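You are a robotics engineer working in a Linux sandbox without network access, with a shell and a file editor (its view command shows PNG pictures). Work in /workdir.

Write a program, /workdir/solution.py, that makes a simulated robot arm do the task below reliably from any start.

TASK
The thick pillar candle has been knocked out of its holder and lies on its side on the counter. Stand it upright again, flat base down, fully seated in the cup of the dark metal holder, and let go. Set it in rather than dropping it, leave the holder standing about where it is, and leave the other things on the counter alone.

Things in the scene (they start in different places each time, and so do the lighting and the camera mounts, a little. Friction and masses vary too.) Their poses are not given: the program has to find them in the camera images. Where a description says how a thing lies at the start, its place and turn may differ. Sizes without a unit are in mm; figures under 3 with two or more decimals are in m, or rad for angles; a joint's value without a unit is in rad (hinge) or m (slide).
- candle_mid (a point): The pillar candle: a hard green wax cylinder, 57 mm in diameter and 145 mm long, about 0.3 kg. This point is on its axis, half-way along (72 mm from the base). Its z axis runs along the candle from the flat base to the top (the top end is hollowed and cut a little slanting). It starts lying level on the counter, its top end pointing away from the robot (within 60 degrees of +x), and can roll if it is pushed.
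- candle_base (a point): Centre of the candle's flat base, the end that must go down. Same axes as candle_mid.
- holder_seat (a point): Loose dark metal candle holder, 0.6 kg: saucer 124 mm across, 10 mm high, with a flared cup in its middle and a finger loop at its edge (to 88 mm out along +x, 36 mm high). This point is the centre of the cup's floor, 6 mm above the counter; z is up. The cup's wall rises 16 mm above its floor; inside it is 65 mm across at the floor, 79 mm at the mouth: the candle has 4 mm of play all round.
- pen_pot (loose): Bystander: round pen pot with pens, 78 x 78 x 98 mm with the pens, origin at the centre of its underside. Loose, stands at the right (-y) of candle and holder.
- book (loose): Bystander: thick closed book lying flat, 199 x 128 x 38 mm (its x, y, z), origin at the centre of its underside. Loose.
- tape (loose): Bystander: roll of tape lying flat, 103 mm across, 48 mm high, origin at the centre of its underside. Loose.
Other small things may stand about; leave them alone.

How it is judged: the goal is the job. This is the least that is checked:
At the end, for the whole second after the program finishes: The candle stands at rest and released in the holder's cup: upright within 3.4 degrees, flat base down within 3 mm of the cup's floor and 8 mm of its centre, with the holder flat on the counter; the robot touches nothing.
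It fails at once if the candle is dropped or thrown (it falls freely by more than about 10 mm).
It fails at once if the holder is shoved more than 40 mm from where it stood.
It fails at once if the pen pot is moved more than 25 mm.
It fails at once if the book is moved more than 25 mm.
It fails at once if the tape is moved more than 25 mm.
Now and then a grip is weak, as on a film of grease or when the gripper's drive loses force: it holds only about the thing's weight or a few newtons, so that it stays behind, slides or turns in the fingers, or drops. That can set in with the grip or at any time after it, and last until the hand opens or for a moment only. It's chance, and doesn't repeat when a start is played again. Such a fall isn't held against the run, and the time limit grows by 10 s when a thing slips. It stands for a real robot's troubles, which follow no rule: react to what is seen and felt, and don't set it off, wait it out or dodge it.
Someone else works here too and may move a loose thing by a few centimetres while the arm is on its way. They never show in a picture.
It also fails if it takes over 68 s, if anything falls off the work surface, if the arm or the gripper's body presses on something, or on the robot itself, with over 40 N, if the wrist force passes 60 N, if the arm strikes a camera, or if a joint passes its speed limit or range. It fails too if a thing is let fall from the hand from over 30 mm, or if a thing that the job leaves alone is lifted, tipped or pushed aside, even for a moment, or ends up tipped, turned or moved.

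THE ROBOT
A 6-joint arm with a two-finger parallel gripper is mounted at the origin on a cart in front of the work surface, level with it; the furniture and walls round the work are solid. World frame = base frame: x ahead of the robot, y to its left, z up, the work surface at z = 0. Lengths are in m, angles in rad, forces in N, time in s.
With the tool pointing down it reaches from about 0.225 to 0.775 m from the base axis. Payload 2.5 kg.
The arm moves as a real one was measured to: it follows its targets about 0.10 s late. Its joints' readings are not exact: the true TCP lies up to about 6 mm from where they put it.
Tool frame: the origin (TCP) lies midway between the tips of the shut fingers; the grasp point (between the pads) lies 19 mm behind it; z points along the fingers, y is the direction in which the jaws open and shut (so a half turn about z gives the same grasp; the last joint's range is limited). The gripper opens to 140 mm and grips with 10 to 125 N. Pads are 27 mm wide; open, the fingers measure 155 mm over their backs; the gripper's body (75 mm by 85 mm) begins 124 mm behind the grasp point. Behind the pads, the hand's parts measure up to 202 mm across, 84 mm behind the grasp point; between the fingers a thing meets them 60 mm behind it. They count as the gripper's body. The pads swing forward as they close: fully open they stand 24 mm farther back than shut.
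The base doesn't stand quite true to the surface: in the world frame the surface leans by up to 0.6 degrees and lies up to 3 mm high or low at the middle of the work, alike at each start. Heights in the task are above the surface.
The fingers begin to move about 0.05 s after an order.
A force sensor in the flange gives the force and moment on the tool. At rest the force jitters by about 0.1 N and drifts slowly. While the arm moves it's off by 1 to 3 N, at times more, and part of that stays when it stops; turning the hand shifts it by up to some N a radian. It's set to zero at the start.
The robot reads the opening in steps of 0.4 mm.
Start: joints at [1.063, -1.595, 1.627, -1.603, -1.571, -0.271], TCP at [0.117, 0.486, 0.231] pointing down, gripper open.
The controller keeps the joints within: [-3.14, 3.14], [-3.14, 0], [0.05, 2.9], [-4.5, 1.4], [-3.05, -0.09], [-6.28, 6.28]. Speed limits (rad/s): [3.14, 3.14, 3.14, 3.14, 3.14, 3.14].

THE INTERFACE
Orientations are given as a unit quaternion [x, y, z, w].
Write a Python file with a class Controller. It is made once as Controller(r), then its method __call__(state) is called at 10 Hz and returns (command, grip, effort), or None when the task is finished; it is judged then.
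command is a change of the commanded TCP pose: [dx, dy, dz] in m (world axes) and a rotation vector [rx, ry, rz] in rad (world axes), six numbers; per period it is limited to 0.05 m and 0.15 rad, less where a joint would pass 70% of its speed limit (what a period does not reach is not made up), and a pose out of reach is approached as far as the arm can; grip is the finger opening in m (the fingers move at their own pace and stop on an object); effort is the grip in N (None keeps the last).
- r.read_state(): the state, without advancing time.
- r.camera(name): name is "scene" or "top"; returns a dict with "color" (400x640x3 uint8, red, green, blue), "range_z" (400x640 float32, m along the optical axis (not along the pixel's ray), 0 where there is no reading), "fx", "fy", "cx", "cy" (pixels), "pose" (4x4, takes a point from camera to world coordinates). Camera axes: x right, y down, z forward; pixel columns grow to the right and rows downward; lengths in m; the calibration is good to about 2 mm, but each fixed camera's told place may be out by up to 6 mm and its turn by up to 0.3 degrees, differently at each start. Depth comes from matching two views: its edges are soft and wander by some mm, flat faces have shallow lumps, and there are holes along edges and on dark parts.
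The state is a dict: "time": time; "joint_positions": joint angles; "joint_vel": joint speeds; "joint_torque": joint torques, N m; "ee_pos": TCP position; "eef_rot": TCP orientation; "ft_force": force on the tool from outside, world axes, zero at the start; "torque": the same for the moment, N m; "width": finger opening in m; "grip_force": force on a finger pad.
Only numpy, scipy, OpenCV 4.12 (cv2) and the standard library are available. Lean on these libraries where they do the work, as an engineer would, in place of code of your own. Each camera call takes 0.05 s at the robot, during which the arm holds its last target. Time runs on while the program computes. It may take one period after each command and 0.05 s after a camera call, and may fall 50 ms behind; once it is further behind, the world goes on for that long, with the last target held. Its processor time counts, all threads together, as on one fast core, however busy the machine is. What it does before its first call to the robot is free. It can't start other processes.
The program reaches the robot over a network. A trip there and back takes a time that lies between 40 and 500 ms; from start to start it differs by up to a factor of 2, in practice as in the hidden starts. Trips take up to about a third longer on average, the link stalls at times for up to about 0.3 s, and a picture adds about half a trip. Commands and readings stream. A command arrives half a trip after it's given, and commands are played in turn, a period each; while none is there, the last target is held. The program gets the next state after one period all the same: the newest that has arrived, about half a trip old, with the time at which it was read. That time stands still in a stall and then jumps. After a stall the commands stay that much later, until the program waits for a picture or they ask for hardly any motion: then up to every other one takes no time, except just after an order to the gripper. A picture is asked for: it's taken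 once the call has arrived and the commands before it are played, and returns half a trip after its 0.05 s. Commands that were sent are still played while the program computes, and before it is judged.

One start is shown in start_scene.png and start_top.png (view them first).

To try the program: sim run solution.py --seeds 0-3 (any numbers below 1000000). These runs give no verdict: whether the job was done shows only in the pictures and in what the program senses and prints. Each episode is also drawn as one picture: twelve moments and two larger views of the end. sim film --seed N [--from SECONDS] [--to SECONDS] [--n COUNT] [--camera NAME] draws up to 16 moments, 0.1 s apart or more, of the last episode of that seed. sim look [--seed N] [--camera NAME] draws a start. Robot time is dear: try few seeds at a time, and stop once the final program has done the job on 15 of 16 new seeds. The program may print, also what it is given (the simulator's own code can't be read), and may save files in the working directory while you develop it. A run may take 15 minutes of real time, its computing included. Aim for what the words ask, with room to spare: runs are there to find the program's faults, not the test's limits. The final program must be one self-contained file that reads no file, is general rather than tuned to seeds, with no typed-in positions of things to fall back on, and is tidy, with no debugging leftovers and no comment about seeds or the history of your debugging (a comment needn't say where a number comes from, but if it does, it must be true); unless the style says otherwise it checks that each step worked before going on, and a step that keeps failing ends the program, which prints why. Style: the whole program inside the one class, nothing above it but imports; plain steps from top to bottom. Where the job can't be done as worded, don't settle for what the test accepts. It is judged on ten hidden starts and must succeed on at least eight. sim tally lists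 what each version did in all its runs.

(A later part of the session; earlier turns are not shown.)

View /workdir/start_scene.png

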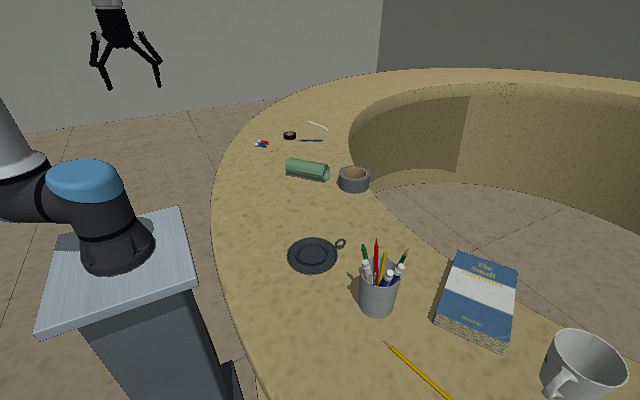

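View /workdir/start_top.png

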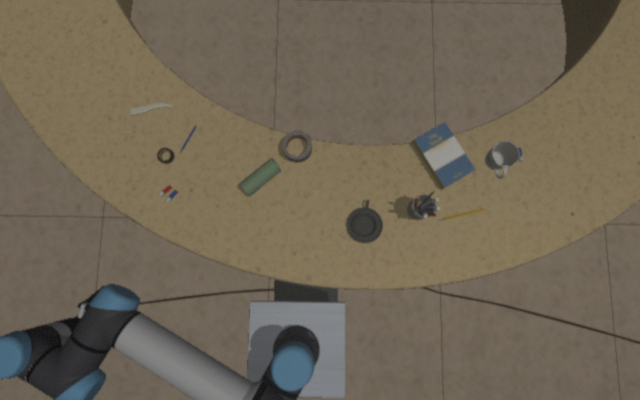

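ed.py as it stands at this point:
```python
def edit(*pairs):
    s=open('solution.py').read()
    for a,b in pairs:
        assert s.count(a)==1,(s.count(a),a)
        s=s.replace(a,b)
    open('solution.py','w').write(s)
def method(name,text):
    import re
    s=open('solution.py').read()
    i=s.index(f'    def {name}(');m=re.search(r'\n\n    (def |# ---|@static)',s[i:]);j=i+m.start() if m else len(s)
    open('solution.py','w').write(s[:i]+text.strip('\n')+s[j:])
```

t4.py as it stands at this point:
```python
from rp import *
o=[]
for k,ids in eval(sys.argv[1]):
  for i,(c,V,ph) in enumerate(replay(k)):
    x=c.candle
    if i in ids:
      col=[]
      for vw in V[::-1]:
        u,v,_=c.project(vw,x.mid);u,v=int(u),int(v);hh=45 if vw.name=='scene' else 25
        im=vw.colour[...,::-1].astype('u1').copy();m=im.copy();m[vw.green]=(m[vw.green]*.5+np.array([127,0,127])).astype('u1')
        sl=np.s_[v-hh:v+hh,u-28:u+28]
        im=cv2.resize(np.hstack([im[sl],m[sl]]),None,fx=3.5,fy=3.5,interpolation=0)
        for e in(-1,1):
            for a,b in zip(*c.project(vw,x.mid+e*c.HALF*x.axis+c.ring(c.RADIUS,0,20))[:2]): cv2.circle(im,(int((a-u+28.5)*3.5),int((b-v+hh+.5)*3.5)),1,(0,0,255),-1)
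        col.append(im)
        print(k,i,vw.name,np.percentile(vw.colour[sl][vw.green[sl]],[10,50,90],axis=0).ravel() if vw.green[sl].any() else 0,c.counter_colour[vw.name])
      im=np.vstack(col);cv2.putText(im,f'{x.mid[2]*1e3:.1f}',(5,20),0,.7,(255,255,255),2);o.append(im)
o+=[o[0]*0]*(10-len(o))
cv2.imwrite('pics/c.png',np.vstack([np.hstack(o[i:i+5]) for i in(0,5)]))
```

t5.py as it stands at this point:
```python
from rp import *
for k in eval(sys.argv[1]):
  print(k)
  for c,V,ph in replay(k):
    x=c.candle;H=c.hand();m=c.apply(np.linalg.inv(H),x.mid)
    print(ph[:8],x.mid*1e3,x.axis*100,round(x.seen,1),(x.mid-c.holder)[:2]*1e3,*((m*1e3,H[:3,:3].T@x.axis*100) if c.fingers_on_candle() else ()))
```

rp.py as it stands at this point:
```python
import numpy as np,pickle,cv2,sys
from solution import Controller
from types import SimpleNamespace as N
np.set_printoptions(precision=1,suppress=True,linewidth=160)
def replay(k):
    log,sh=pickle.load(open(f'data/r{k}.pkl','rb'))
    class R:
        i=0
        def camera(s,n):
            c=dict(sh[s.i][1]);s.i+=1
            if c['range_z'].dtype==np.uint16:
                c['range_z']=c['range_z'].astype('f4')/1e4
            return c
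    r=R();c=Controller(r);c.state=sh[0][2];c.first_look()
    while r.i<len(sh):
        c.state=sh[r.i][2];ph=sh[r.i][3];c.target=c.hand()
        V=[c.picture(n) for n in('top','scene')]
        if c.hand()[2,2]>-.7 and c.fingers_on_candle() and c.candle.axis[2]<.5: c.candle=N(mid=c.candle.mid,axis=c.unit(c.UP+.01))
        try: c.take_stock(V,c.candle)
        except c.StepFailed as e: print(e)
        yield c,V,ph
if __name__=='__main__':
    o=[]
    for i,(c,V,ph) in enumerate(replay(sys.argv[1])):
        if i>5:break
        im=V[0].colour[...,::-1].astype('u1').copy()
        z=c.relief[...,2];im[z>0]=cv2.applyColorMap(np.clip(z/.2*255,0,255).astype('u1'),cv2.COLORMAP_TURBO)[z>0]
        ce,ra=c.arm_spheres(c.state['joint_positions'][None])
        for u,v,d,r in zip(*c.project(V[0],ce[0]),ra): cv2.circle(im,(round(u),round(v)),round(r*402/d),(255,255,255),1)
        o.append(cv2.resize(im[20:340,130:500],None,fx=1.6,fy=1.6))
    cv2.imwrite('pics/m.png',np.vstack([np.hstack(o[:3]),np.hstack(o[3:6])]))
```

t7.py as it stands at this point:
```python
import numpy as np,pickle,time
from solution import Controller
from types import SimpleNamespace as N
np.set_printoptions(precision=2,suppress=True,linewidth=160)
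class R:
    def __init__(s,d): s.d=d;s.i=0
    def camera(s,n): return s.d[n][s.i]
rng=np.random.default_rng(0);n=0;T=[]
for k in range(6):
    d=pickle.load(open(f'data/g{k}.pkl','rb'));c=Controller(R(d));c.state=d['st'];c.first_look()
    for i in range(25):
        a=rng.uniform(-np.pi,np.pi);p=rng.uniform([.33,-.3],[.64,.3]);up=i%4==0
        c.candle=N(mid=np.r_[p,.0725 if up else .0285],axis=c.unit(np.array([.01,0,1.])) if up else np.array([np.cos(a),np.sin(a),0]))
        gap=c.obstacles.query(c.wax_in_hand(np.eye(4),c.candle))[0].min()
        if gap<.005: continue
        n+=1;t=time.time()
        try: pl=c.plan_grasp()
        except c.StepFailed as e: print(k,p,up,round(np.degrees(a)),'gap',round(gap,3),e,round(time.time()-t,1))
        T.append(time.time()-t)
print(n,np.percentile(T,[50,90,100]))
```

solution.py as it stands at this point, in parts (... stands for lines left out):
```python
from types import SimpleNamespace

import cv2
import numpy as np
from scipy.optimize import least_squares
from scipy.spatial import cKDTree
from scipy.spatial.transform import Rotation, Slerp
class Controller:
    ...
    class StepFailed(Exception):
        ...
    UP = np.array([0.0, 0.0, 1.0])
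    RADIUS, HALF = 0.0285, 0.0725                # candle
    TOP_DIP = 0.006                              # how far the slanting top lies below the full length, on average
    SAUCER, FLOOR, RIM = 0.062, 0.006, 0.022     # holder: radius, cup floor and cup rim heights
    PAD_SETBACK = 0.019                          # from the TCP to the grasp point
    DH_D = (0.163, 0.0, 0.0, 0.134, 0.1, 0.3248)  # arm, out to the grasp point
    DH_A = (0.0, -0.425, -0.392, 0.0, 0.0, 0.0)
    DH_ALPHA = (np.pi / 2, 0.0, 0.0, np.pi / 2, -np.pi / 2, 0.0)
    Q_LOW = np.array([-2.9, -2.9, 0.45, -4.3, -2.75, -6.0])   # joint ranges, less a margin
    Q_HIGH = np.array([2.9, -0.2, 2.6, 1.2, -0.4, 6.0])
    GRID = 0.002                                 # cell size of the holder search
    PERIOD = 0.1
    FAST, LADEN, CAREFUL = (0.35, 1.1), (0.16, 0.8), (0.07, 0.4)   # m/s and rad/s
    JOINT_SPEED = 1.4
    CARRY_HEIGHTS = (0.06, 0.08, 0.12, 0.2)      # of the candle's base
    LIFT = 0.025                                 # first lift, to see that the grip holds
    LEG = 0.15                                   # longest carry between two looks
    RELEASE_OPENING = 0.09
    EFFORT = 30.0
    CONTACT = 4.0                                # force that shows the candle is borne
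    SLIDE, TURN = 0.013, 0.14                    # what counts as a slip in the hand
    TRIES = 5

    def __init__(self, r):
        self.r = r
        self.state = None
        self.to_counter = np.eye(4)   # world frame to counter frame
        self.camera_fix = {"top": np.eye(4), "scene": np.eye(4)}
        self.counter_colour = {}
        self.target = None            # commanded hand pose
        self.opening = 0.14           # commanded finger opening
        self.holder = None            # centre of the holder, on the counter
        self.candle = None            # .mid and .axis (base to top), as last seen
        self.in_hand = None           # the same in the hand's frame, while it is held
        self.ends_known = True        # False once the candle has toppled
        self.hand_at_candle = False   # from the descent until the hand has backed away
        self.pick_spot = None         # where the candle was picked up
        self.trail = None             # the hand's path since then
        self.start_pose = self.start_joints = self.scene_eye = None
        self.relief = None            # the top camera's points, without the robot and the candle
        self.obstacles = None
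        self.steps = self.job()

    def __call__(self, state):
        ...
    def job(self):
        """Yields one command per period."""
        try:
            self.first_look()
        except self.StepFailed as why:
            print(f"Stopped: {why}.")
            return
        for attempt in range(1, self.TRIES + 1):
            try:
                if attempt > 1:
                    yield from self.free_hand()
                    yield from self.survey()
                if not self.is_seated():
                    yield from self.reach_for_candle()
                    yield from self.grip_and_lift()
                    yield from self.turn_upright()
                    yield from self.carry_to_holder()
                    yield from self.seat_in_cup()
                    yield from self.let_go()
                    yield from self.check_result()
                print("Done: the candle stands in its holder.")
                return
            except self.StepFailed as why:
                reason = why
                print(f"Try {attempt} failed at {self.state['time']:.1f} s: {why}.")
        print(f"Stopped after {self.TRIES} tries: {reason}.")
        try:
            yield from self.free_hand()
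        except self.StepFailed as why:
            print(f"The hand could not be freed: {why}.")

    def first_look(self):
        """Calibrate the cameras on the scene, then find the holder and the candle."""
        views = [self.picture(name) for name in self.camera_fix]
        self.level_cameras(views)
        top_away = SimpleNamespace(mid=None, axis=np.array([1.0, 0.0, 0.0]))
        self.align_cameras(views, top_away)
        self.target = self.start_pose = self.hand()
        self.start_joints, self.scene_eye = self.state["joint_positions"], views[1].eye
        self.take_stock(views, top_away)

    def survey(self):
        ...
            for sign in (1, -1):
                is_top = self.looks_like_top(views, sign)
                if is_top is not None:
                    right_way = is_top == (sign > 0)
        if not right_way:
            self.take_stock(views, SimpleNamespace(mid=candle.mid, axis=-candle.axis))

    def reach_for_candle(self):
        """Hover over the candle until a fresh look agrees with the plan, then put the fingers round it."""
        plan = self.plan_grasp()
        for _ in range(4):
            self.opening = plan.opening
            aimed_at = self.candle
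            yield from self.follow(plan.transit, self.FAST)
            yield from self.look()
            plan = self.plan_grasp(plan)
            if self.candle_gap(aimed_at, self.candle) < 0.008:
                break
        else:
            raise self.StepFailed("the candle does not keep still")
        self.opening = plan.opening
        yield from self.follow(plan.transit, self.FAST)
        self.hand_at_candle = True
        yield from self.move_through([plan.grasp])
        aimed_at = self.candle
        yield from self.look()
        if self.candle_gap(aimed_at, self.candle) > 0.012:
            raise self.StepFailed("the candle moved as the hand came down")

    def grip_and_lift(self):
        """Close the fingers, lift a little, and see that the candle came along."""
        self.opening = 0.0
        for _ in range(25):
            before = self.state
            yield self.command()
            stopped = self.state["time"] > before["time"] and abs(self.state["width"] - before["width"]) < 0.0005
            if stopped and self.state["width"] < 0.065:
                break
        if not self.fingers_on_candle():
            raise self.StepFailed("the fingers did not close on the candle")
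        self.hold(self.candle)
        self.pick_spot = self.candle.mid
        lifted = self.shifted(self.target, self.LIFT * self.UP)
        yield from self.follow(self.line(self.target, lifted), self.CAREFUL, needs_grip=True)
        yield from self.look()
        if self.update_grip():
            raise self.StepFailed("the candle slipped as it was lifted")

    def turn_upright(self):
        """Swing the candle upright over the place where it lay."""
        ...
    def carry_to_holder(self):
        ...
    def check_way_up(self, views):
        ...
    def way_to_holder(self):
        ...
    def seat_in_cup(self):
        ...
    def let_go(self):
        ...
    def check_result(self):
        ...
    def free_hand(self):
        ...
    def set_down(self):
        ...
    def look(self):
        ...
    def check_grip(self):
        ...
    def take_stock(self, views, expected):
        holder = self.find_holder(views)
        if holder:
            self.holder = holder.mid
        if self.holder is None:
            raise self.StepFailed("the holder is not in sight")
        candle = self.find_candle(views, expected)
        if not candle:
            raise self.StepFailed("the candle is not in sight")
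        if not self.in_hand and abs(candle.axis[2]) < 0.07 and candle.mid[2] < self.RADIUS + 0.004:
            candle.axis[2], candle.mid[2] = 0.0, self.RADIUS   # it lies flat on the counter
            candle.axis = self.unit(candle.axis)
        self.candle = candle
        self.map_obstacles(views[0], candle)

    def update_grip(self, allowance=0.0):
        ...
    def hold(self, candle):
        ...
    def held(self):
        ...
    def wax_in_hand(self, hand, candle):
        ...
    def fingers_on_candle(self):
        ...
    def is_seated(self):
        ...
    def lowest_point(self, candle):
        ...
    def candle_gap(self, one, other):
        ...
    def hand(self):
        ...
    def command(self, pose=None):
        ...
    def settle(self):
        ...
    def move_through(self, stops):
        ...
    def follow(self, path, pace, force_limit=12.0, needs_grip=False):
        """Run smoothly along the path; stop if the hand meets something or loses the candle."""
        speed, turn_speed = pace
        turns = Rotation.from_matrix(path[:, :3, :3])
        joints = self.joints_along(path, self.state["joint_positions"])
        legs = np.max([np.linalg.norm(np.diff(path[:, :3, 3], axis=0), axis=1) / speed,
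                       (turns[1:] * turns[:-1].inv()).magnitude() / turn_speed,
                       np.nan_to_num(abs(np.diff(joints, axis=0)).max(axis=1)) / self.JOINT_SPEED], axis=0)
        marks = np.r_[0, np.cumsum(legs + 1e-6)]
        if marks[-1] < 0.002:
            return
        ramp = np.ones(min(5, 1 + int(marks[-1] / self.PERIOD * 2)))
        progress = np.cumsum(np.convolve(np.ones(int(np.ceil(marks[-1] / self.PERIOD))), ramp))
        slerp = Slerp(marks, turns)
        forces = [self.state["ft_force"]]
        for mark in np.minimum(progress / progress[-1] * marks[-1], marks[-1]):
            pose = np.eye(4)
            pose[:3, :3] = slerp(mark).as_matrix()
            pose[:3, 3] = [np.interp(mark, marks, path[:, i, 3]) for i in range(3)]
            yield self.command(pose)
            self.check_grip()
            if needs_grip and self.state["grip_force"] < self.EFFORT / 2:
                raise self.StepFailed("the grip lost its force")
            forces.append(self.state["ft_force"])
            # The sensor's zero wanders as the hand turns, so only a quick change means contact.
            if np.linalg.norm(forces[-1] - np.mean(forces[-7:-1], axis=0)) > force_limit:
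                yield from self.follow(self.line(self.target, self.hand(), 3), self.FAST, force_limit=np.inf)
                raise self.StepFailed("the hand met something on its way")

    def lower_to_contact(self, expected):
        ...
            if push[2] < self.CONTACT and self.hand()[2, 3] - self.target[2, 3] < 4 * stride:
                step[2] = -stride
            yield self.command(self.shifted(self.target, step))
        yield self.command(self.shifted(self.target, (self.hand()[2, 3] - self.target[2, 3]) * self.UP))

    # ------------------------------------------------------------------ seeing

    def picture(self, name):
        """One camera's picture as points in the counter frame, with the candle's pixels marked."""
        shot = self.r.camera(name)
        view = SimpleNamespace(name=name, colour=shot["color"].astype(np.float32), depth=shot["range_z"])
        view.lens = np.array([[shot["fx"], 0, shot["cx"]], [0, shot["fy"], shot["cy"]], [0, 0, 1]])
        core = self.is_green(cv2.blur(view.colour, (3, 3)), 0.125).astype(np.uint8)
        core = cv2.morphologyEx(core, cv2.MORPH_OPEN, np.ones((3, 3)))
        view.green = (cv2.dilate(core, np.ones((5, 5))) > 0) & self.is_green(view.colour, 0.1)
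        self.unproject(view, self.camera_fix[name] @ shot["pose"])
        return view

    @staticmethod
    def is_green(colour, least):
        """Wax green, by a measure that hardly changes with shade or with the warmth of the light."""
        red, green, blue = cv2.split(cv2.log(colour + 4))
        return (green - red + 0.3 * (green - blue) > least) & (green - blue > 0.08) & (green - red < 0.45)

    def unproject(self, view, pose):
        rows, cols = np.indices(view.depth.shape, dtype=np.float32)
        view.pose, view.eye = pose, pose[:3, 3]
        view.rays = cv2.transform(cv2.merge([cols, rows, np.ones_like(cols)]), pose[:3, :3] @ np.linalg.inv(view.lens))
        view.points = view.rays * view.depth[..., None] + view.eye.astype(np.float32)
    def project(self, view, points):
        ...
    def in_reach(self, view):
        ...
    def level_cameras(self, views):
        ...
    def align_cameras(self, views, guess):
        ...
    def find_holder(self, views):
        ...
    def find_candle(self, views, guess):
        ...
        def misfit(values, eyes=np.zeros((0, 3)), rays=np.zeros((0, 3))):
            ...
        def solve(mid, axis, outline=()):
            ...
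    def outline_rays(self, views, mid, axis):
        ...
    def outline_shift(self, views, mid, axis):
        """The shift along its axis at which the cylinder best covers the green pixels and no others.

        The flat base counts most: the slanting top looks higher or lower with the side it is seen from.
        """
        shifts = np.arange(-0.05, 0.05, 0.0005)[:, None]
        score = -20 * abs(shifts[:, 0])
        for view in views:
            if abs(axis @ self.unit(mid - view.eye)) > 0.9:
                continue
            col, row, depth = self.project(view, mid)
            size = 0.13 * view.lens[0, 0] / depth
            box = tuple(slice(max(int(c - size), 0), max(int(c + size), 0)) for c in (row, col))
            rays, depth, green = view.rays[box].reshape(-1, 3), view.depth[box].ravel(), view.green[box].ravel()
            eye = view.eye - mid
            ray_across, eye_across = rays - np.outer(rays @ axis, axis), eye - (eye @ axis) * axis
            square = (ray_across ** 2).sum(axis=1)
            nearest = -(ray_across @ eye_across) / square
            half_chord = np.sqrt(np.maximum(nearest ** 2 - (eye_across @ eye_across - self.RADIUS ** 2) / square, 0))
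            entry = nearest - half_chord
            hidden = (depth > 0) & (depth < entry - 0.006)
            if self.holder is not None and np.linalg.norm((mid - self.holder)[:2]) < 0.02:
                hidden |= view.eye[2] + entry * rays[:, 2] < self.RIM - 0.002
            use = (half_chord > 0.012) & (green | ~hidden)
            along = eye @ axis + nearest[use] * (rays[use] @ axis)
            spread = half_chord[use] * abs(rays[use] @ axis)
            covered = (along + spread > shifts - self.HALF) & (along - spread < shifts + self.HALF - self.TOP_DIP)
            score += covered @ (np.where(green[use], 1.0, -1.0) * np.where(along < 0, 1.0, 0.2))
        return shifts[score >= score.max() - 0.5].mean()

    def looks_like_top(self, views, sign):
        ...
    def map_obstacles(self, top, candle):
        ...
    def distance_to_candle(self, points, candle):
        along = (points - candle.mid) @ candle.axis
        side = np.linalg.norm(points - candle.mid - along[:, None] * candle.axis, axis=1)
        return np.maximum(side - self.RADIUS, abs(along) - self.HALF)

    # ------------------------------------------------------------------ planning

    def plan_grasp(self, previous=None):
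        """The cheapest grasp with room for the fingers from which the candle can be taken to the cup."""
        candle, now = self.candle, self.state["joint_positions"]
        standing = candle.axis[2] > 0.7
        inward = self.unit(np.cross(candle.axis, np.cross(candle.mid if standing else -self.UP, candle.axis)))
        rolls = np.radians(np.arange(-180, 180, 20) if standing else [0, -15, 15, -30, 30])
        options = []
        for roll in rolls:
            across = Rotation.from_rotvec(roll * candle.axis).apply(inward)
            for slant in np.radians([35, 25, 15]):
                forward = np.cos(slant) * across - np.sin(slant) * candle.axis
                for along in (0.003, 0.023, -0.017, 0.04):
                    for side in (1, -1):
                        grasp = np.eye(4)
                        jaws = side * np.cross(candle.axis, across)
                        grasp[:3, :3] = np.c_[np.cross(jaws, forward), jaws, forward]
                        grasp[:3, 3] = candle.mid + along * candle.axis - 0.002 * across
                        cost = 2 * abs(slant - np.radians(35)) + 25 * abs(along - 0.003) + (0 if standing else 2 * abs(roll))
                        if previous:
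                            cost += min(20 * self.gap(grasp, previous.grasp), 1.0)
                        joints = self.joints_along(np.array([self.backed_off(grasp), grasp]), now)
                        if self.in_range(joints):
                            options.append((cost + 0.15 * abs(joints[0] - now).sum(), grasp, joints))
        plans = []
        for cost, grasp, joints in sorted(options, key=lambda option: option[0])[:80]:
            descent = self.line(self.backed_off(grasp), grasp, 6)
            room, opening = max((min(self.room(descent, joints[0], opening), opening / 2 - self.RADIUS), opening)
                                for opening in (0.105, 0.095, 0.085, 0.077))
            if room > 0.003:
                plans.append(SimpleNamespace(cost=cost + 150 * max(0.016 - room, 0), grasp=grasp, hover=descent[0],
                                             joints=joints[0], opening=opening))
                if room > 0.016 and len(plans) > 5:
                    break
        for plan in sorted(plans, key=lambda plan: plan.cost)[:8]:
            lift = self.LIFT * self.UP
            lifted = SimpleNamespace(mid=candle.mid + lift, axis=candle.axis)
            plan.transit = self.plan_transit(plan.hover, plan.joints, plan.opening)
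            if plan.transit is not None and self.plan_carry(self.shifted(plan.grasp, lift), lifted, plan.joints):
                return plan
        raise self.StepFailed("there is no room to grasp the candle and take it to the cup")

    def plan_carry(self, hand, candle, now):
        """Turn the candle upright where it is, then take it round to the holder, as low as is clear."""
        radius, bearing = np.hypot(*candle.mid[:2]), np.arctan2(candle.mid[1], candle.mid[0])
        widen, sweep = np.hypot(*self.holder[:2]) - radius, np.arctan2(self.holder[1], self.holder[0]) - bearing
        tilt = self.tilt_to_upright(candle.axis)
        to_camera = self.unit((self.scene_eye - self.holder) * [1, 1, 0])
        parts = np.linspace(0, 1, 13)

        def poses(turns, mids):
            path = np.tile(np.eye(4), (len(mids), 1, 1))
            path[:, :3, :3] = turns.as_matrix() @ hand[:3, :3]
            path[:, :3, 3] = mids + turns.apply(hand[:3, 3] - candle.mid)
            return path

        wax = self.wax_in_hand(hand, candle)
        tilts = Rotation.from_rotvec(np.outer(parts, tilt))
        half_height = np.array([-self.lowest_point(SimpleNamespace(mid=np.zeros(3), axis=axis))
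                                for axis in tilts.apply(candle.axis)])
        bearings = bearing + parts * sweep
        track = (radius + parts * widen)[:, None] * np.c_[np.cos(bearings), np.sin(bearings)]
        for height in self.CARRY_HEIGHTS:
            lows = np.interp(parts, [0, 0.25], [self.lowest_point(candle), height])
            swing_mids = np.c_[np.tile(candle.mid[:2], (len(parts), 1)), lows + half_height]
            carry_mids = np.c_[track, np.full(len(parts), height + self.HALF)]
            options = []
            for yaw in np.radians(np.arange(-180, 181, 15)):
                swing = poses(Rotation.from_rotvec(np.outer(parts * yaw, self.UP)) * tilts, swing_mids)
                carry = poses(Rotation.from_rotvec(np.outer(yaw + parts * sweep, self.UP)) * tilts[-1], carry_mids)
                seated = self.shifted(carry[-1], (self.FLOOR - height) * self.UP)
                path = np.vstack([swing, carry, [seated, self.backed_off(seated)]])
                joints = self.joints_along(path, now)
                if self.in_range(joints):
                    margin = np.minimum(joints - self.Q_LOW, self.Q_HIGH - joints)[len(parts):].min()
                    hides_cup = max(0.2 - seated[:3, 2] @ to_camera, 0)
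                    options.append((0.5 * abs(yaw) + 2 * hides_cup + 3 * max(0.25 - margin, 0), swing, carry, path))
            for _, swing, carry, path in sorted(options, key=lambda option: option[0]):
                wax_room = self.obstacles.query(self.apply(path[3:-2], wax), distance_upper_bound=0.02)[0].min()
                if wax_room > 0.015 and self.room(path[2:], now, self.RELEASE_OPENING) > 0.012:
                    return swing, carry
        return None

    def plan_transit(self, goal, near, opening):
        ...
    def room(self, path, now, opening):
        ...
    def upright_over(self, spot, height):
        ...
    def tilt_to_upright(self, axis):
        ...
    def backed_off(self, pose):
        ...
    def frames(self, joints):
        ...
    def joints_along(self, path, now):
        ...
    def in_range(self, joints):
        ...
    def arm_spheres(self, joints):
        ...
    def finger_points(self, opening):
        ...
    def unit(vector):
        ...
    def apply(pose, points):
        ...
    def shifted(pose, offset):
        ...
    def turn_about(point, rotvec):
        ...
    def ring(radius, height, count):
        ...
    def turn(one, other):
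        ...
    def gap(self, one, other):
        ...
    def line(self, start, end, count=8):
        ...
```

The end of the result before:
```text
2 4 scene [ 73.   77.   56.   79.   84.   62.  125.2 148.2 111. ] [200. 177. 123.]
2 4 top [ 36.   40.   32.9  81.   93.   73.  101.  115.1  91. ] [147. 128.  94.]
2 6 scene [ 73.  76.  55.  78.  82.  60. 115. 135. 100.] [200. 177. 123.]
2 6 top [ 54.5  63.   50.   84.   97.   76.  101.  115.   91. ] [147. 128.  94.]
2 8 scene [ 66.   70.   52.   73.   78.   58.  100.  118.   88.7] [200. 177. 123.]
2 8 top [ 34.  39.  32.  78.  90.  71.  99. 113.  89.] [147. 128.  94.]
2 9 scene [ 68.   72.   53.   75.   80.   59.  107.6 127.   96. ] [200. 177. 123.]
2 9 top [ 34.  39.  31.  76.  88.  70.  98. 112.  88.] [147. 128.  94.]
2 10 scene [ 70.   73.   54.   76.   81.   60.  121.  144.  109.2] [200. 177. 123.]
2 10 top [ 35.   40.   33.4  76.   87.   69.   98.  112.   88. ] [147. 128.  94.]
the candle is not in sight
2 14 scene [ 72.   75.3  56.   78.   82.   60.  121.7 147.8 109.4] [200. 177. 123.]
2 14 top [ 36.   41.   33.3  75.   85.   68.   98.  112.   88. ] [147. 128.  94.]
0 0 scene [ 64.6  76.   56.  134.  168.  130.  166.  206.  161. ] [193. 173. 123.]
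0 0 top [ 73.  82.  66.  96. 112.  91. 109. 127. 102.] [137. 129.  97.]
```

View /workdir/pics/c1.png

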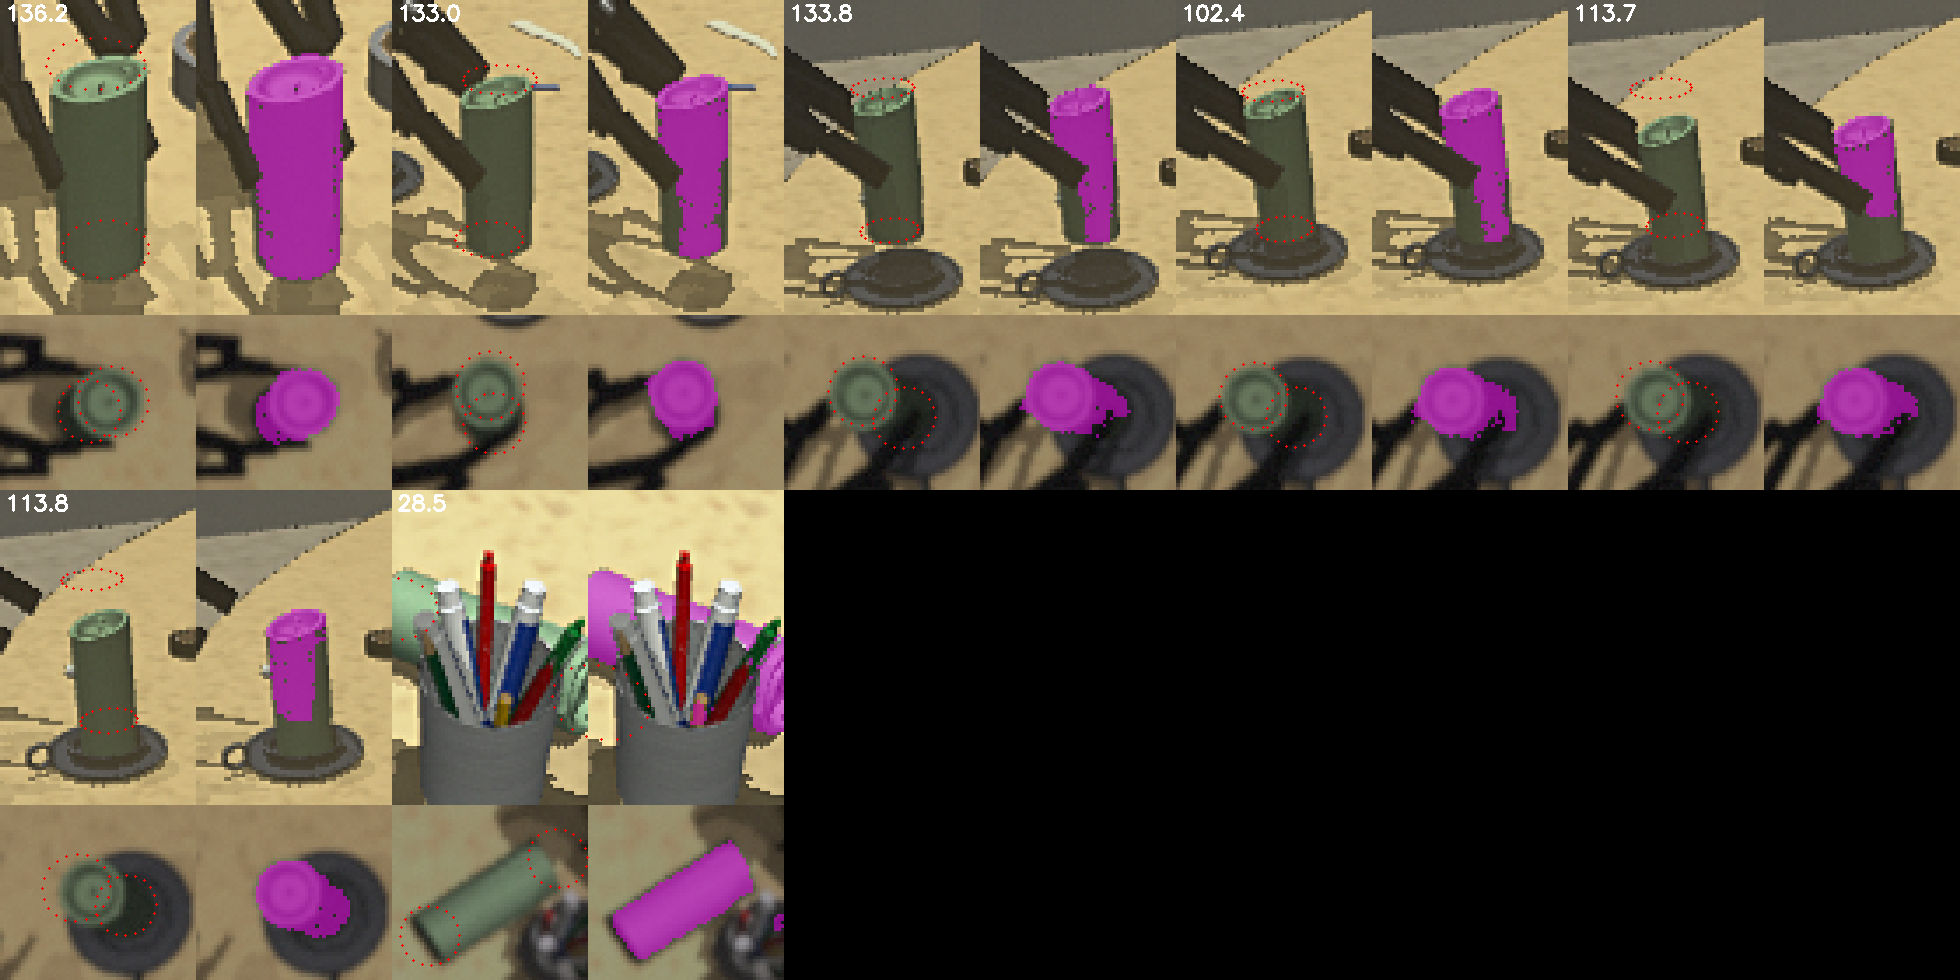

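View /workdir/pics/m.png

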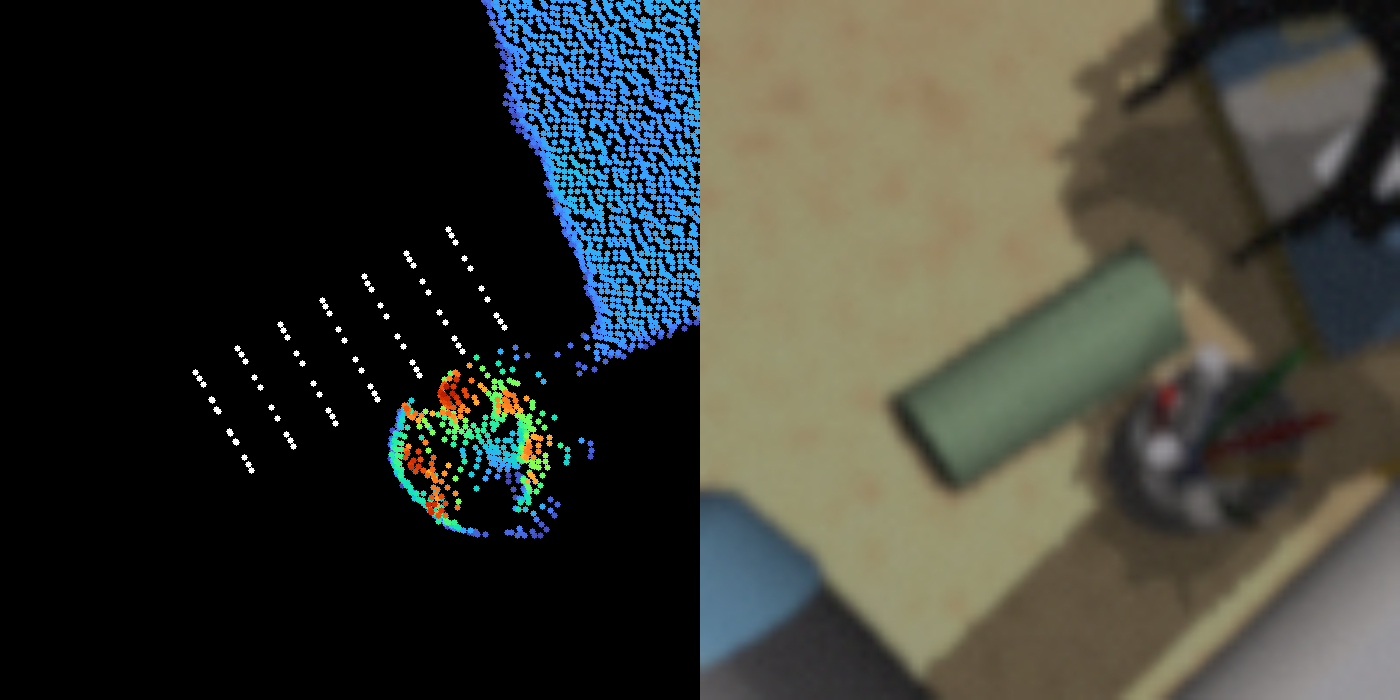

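```bash
cd /workdir; python3 - <<'E'
from ed import *
method('picture','''
    def picture(self, name):
        """One camera's picture as points in the counter frame, with the candle's pixels marked."""
        shot = self.r.camera(name)
        view = SimpleNamespace(name=name, colour=shot["color"].astype(np.float32), depth=shot["range_z"])
        view.lens = np.array([[shot["fx"], 0, shot["cx"]], [0, shot["fy"], shot["cy"]], [0, 0, 1]])
        self.unproject(view, self.camera_fix[name] @ shot["pose"])
        # Clearly green patches are grown into the wax's dull shaded side, but not into the counter.
        least = np.where(view.points[..., 2] > 0.015, 0.06, 0.1)
        smooth = self.greenness(cv2.blur(view.colour, (3, 3)))
        sure, likely = (cv2.morphologyEx((smooth > limit).astype(np.uint8), cv2.MORPH_OPEN, np.ones((3, 3)))
                        for limit in (0.125, least))
        count, labels = cv2.connectedComponents(likely)
        wax = (np.bincount(labels[sure > 0], minlength=count) > 0)[labels]
        view.green = (cv2.dilate(wax.astype(np.uint8), np.ones((3, 3))) > 0) & (self.greenness(view.colour) > least)
        return view
''')
method('is_green','''
    def greenness(colour):
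        """A measure of wax green that changes little with shade or with the warmth of the light."""
        red, green, blue = cv2.split(cv2.log(colour + 4))
        return (green - red + 0.3 * (green - blue)) * ((green - blue > 0.08) & (green - red < 0.45))
''')
method('reach_for_candle','''
    def reach_for_candle(self):
        """Get the fingers round the candle, first pulling it clear if its neighbours are too close."""
        for _ in range(3):
            plan = yield from self.approach()
            if plan.pull is None:
                return
            yield from self.close_fingers()
            skim = 0.002 * self.UP
            yield from self.move_through([self.shifted(self.target, step) for step in (skim, skim + plan.pull, plan.pull)])
            yield from self.settle()
            yield from self.let_go()
            yield from self.look()
        raise self.StepFailed("the candle could not be pulled clear")

    def approach(self):
        """Hover over the candle until a fresh look agrees with the plan, then go down to the grasp."""
        plan = self.plan_grasp()
        for _ in range(4):
            self.opening = plan.opening
            aimed_at = self.candle
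            yield from self.follow(plan.transit, self.FAST)
            yield from self.look()
            plan = self.plan_grasp(plan)
            if self.candle_gap(aimed_at, self.candle) < 0.008:
                break
        else:
            raise self.StepFailed("the candle does not keep still")
        self.opening = plan.opening
        yield from self.follow(plan.transit, self.FAST)
        self.hand_at_candle = True
        yield from self.move_through([plan.grasp])
        aimed_at = self.candle
        yield from self.look()
        if self.candle_gap(aimed_at, self.candle) > 0.012:
            raise self.StepFailed("the candle moved as the hand came down")
        return plan
''')
method('grip_and_lift','''
    def close_fingers(self):
        self.opening = 0.0
        for _ in range(25):
            before = self.state
            yield self.command()
            stopped = self.state["time"] > before["time"] and abs(self.state["width"] - before["width"]) < 0.0005
            if stopped and self.state["width"] < 0.065:
                break
        if not self.fingers_on_candle():
            raise self.StepFailed("the fingers did not close on the candle")
        self.hold(self.candle)
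        self.pick_spot = self.candle.mid

    def lift(self):
        """Lift a little, and see that the candle came along."""
        lifted = self.shifted(self.target, self.LIFT * self.UP)
        yield from self.follow(self.line(self.target, lifted), self.CAREFUL, needs_grip=True)
        yield from self.look()
        if self.update_grip():
            raise self.StepFailed("the candle slipped as it was lifted")
''')
method('plan_grasp','''
    def plan_grasp(self, previous=None):
        """A roomy grasp that leads to the cup; failing that a pull into the open; failing that a tight grasp."""
        slanted = self.grasps([35, 25, 15], [0.003, 0.023, -0.017, 0.04], previous)
        plan = self.plan_pick([plan for plan in slanted if plan.room > 0.009])
        plan = plan or self.plan_pull(self.grasps([0, -20, 20], [-0.03, 0.03, -0.05, 0.05], previous))
        plan = plan or self.plan_pick([plan for plan in slanted if plan.room <= 0.009])
        if not plan:
            raise self.StepFailed("there is no room to grasp the candle and take it to the cup")
        return plan

    def grasps(self, slants, places, previous):
        """Reachable grasps with room for the fingers, best first.

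        A slant (degrees) points the fingers toward the base; a place is measured from the middle toward the top.
        The first of each is preferred, and so is a grasp like the previous one.
        """
        candle, now = self.candle, self.state["joint_positions"]
        standing = candle.axis[2] > 0.7
        inward = self.unit(np.cross(candle.axis, np.cross(candle.mid if standing else -self.UP, candle.axis)))
        rolls = np.radians(np.arange(-180, 180, 20) if standing else [0, -15, 15])
        slants = np.radians(slants)
        options = []
        for roll, slant, place, side in product(rolls, slants, places, (1, -1)):
            across = Rotation.from_rotvec(roll * candle.axis).apply(inward)
            forward = np.cos(slant) * across - np.sin(slant) * candle.axis
            jaws = side * np.cross(candle.axis, across)
            grasp = np.eye(4)
            grasp[:3, :3] = np.c_[np.cross(jaws, forward), jaws, forward]
            grasp[:3, 3] = candle.mid + place * candle.axis - 0.002 * across
            cost = 2 * abs(slant - slants[0]) + 25 * abs(abs(place) - abs(places[0])) + (0 if standing else 2 * abs(roll))
            if previous:
                cost += min(20 * self.gap(grasp, previous.grasp), 1.0)
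            joints = self.joints_along(np.array([self.backed_off(grasp), grasp]), now)
            if self.in_range(joints):
                options.append((cost + 0.15 * abs(joints[0] - now).sum(), grasp, joints[0]))
        plans = []
        for cost, grasp, joints in sorted(options, key=lambda option: option[0])[:80]:
            descent = self.line(self.backed_off(grasp), grasp, 6)
            room, opening = max((min(self.room(descent, joints, opening), opening / 2 - self.RADIUS), opening)
                                for opening in (0.105, 0.095, 0.085, 0.077))
            if room > 0.003:
                plans.append(SimpleNamespace(cost=cost + 150 * max(0.016 - room, 0), room=room, grasp=grasp,
                                             hover=descent[0], joints=joints, opening=opening, pull=None))
                if room > 0.016 and len(plans) > 5:
                    break
        return sorted(plans, key=lambda plan: plan.cost)

    def plan_pick(self, plans):
        """The first of the grasps that can be got to and from which the candle can be taken to the cup."""
        lift = self.LIFT * self.UP
        lifted = SimpleNamespace(mid=self.candle.mid + lift, axis=self.candle.axis)
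        for plan in plans[:6]:
            plan.transit = self.plan_transit(plan.hover, plan.joints, plan.opening)
            if plan.transit is not None and self.plan_carry(self.shifted(plan.grasp, lift), lifted, plan.joints):
                return plan
        return None

    def plan_pull(self, plans):
        """One of the grasps, with a short slide over the counter that leaves the candle with more room."""
        wax = self.wax_in_hand(np.eye(4), self.candle)
        footprint = (wax[:, None] + self.ring(0.025, 0, 4)).reshape(-1, 3)[:, :2]
        pulls = []
        for pull in np.vstack([self.ring(0.04, 0, 16), self.ring(0.07, 0, 16)]):
            gaps = [self.obstacles.query(wax + part * pull, distance_upper_bound=0.07)[0].min() for part in (0, 0.2, 0.5, 1)]
            on_counter = self.counter.query(footprint + pull[:2], distance_upper_bound=0.02)[0].max() < 0.012
            if on_counter and min(gaps) >= gaps[0] and gaps[-1] > gaps[0] + 0.015:
                pulls.append((0.1 * np.linalg.norm(pull) - min(gaps[-1], 0.07), pull))
        for plan, (_, pull) in product(plans[:6], sorted(pulls, key=lambda option: option[0])[:6]):
            end = self.shifted(plan.grasp, pull)
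            path = np.vstack([self.line(plan.grasp, end), self.line(end, self.backed_off(end))])
            if self.room(path, plan.joints, self.RELEASE_OPENING) > 0.008:
                plan.pull, plan.transit = pull, self.plan_transit(plan.hover, plan.joints, plan.opening)
                if plan.transit is not None:
                    return plan
        return None
''')
edit(("from types import","from itertools import product\nfrom types import"),
("                    yield from self.grip_and_lift()\n","                    yield from self.close_fingers()\n                    yield from self.lift()\n"),
("        self.obstacles = None\n","        self.obstacles = None         # tree of the points of everything in the way\n        self.counter = None           # tree of the places that lie on the counter\n"),
("        self.target = self.start_pose = self.hand()\n","        self.counter = cKDTree(views[0].points[self.in_reach(views[0])][::3, :2])\n        self.target = self.start_pose = self.hand()\n"),
("EFFORT = 30.0","EFFORT = 25.0"),("self.EFFORT / 2","0.6 * self.EFFORT"),
("""            score += covered @ (np.where(green[use], 1.0, -1.0) * np.where(along < 0, 1.0, 0.2))
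""","""            # A pixel that lies on the cylinder but is not green may just be in deep shade.
            votes = np.where(green, 1.0, np.where(abs(depth - entry) < 0.006, -0.1, -1.0))
            score += covered @ (votes[use] * np.where(along < 0, 1.0, 0.2))
"""),
("""        self.candle = candle
        self.map_obstacles""","""        if self.in_hand and candle.mid[2] > expected.mid[2] + 0.018:
            candle.mid[2] = expected.mid[2]   # it cannot climb in the fingers, so its lower part went unseen
        self.candle = candle
        self.map_obstacles"""),
("        forces = [self.state[\"ft_force\"]]\n","        forces, passed = [self.state[\"ft_force\"]], [self.target]\n"),
("""            forces.append(self.state["ft_force"])
""","""            forces.append(self.state["ft_force"])
            passed.append(pose)
"""),
("yield from self.follow(self.line(self.target, self.hand(), 3), self.FAST, force_limit=np.inf)","for earlier in passed[:-8:-1][1::2] + passed[-7:][:1]:\n                    yield self.command(earlier)"),
)
s=open('solution.py').read()
s=s.replace("for earlier in passed[:-8:-1][1::2] + passed[-7:][:1]:","for earlier in reversed(passed[-7:-1]):")
open('solution.py','w').write(s)
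s=open('dbg_tail.py').read().replace("grip_and_lift","lift").replace("SAVE=30.3","SAVE=66").replace("reach_for_candle ","approach close_fingers ");open('dbg_tail.py','w').write(s)
E
python3 t4.py "[(2,[4,6,8,9,10,14]),(0,[0])]" >/dev/null; python3 t5.py "[2]"; python3 - <<'E'
from rp import *
import time
for c,V,ph in replay(0): break
t=time.time();p=c.plan_grasp();print(time.time()-t,p.room,p.opening,p.pull*1e3,p.grasp[:3,2],(p.grasp[:3,3]-c.candle.mid)@c.candle.axis)
c.candle.mid=c.candle.mid+p.pull;p=c.plan_grasp();print(p.room,p.opening,p.pull)
E
OMP_NUM_THREADS=1 python3 t7.py
```

View /workdir/pics/c.png

```text
2
reach_fo [ 420.9 -236.9   28.5] [ 87.2 -49.    0. ] 4.1 [ -43.2 -481.3]
reach_fo [ 420.7 -237.1   28.5] [ 87.3 -48.8   0. ] 4.1 [ -43.3 -481.6]
reach_fo [ 420.8 -237.2   28.5] [ 87.  -49.2   0. ] 3.1 [ -43.4 -481.6]
grip_and [ 418.6 -239.5   53.4] [ 85.6 -51.6   3.4] 3.3 [ -45.5 -483.8] [-3.7  3.2  2.8] [ 79.9   3.3 -60. ]
turn_upr [ 425.7 -249.1  135. ] [ -1.9  -1.2 100. ] 3.7 [ -37.6 -493. ] [ 6.8 -3.4 10.2] [ 81.6   2.  -57.8]
carry_to [ 481.4 -136.2  131.3] [ -0.5   0.2 100. ] 2.8 [  19.2 -379.3] [ 6.1 -3.6  9.6] [ 81.1   0.5 -58.4]
carry_to [507.3 -11.6 131.7] [ -1.1  -2.5 100. ] 2.2 [  44.3 -254.8] [ 6.  -3.   9.9] [ 82.2   2.2 -56.9]
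carry_to [503.  117.8 132.6] [-5.   3.8 99.8] 2.0 [  39.5 -127.1] [ 7.2 -3.1  9.4] [ 81.7   1.  -57.6]
seat_in_ [461.7 243.9 131.8] [ -1.4  -2.6 100. ] 1.8 [-1.9 -1. ] [ 6.4 -1.1  8.9] [ 82.3   3.  -56.8]
seat_in_ [466.4 246.5  99.2] [ -2.7  -0.4 100. ] 1.8 [2.8 2. ] [ 4.5 -1.3 11.4] [ 82.4   1.8 -56.7]
lower_to [465.2 244.9  81.1] [-3.1 -1.  99.9] 1.7 [1.5 0.3] [ 6.5 -1.   9.8] [ 82.9   2.3 -55.9]
free_han [466.2 245.4  79.7] [ -2.  -1. 100.] 1.6 [2.5 1. ] [ 5.6 -0.9 10.5] [ 83.5   1.7 -55. ]
free_han [466.6 244.7  80.4] [  1.3  -0.9 100. ] 1.6 [2.7 0.1] [ 7.1 -0.4  9.3] [ 84.6  -0.3 -53.2]
free_han [467.6 245.   80.7] [ 2.1 -2.7 99.9] 1.6 [3.8 0.5] [ 8.9 -0.9  8.2] [ 85.4   0.8 -52.1]
survey [466.9 244.7  80. ] [  1.4  -2.  100. ] 1.9 [2.6 0.1]
reach_fo [466.6 244.3  80.3] [ 0.7 -3.3 99.9] 1.9 [ 2.4 -0.1]
reach_fo [466.8 244.3  81.2] [  0.9  -1.3 100. ] 1.8 [2.7 0.2]
survey [466.9 244.3  80.8] [  1.4  -1.9 100. ] 1.9 [ 2.7 -0.3]
reach_fo [467.  245.   79.8] [  0.5  -3.  100. ] 1.9 [2.7 0.5]
reach_fo [466.6 243.9  81.1] [ 1.1 -3.3 99.9] 1.9 [ 2.4 -0.5]
reach_fo [466.7 244.5  81. ] [  0.3  -3.1 100. ] 1.8 [2.5 0.1]
1.6328644752502441 0.023999999999999997 0.105 [49.5 49.5  0. ] [ 0.  0. -1.] -0.05
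0.014931837307360812 0.095 None
111 [0.25 0.66 1.84]
```

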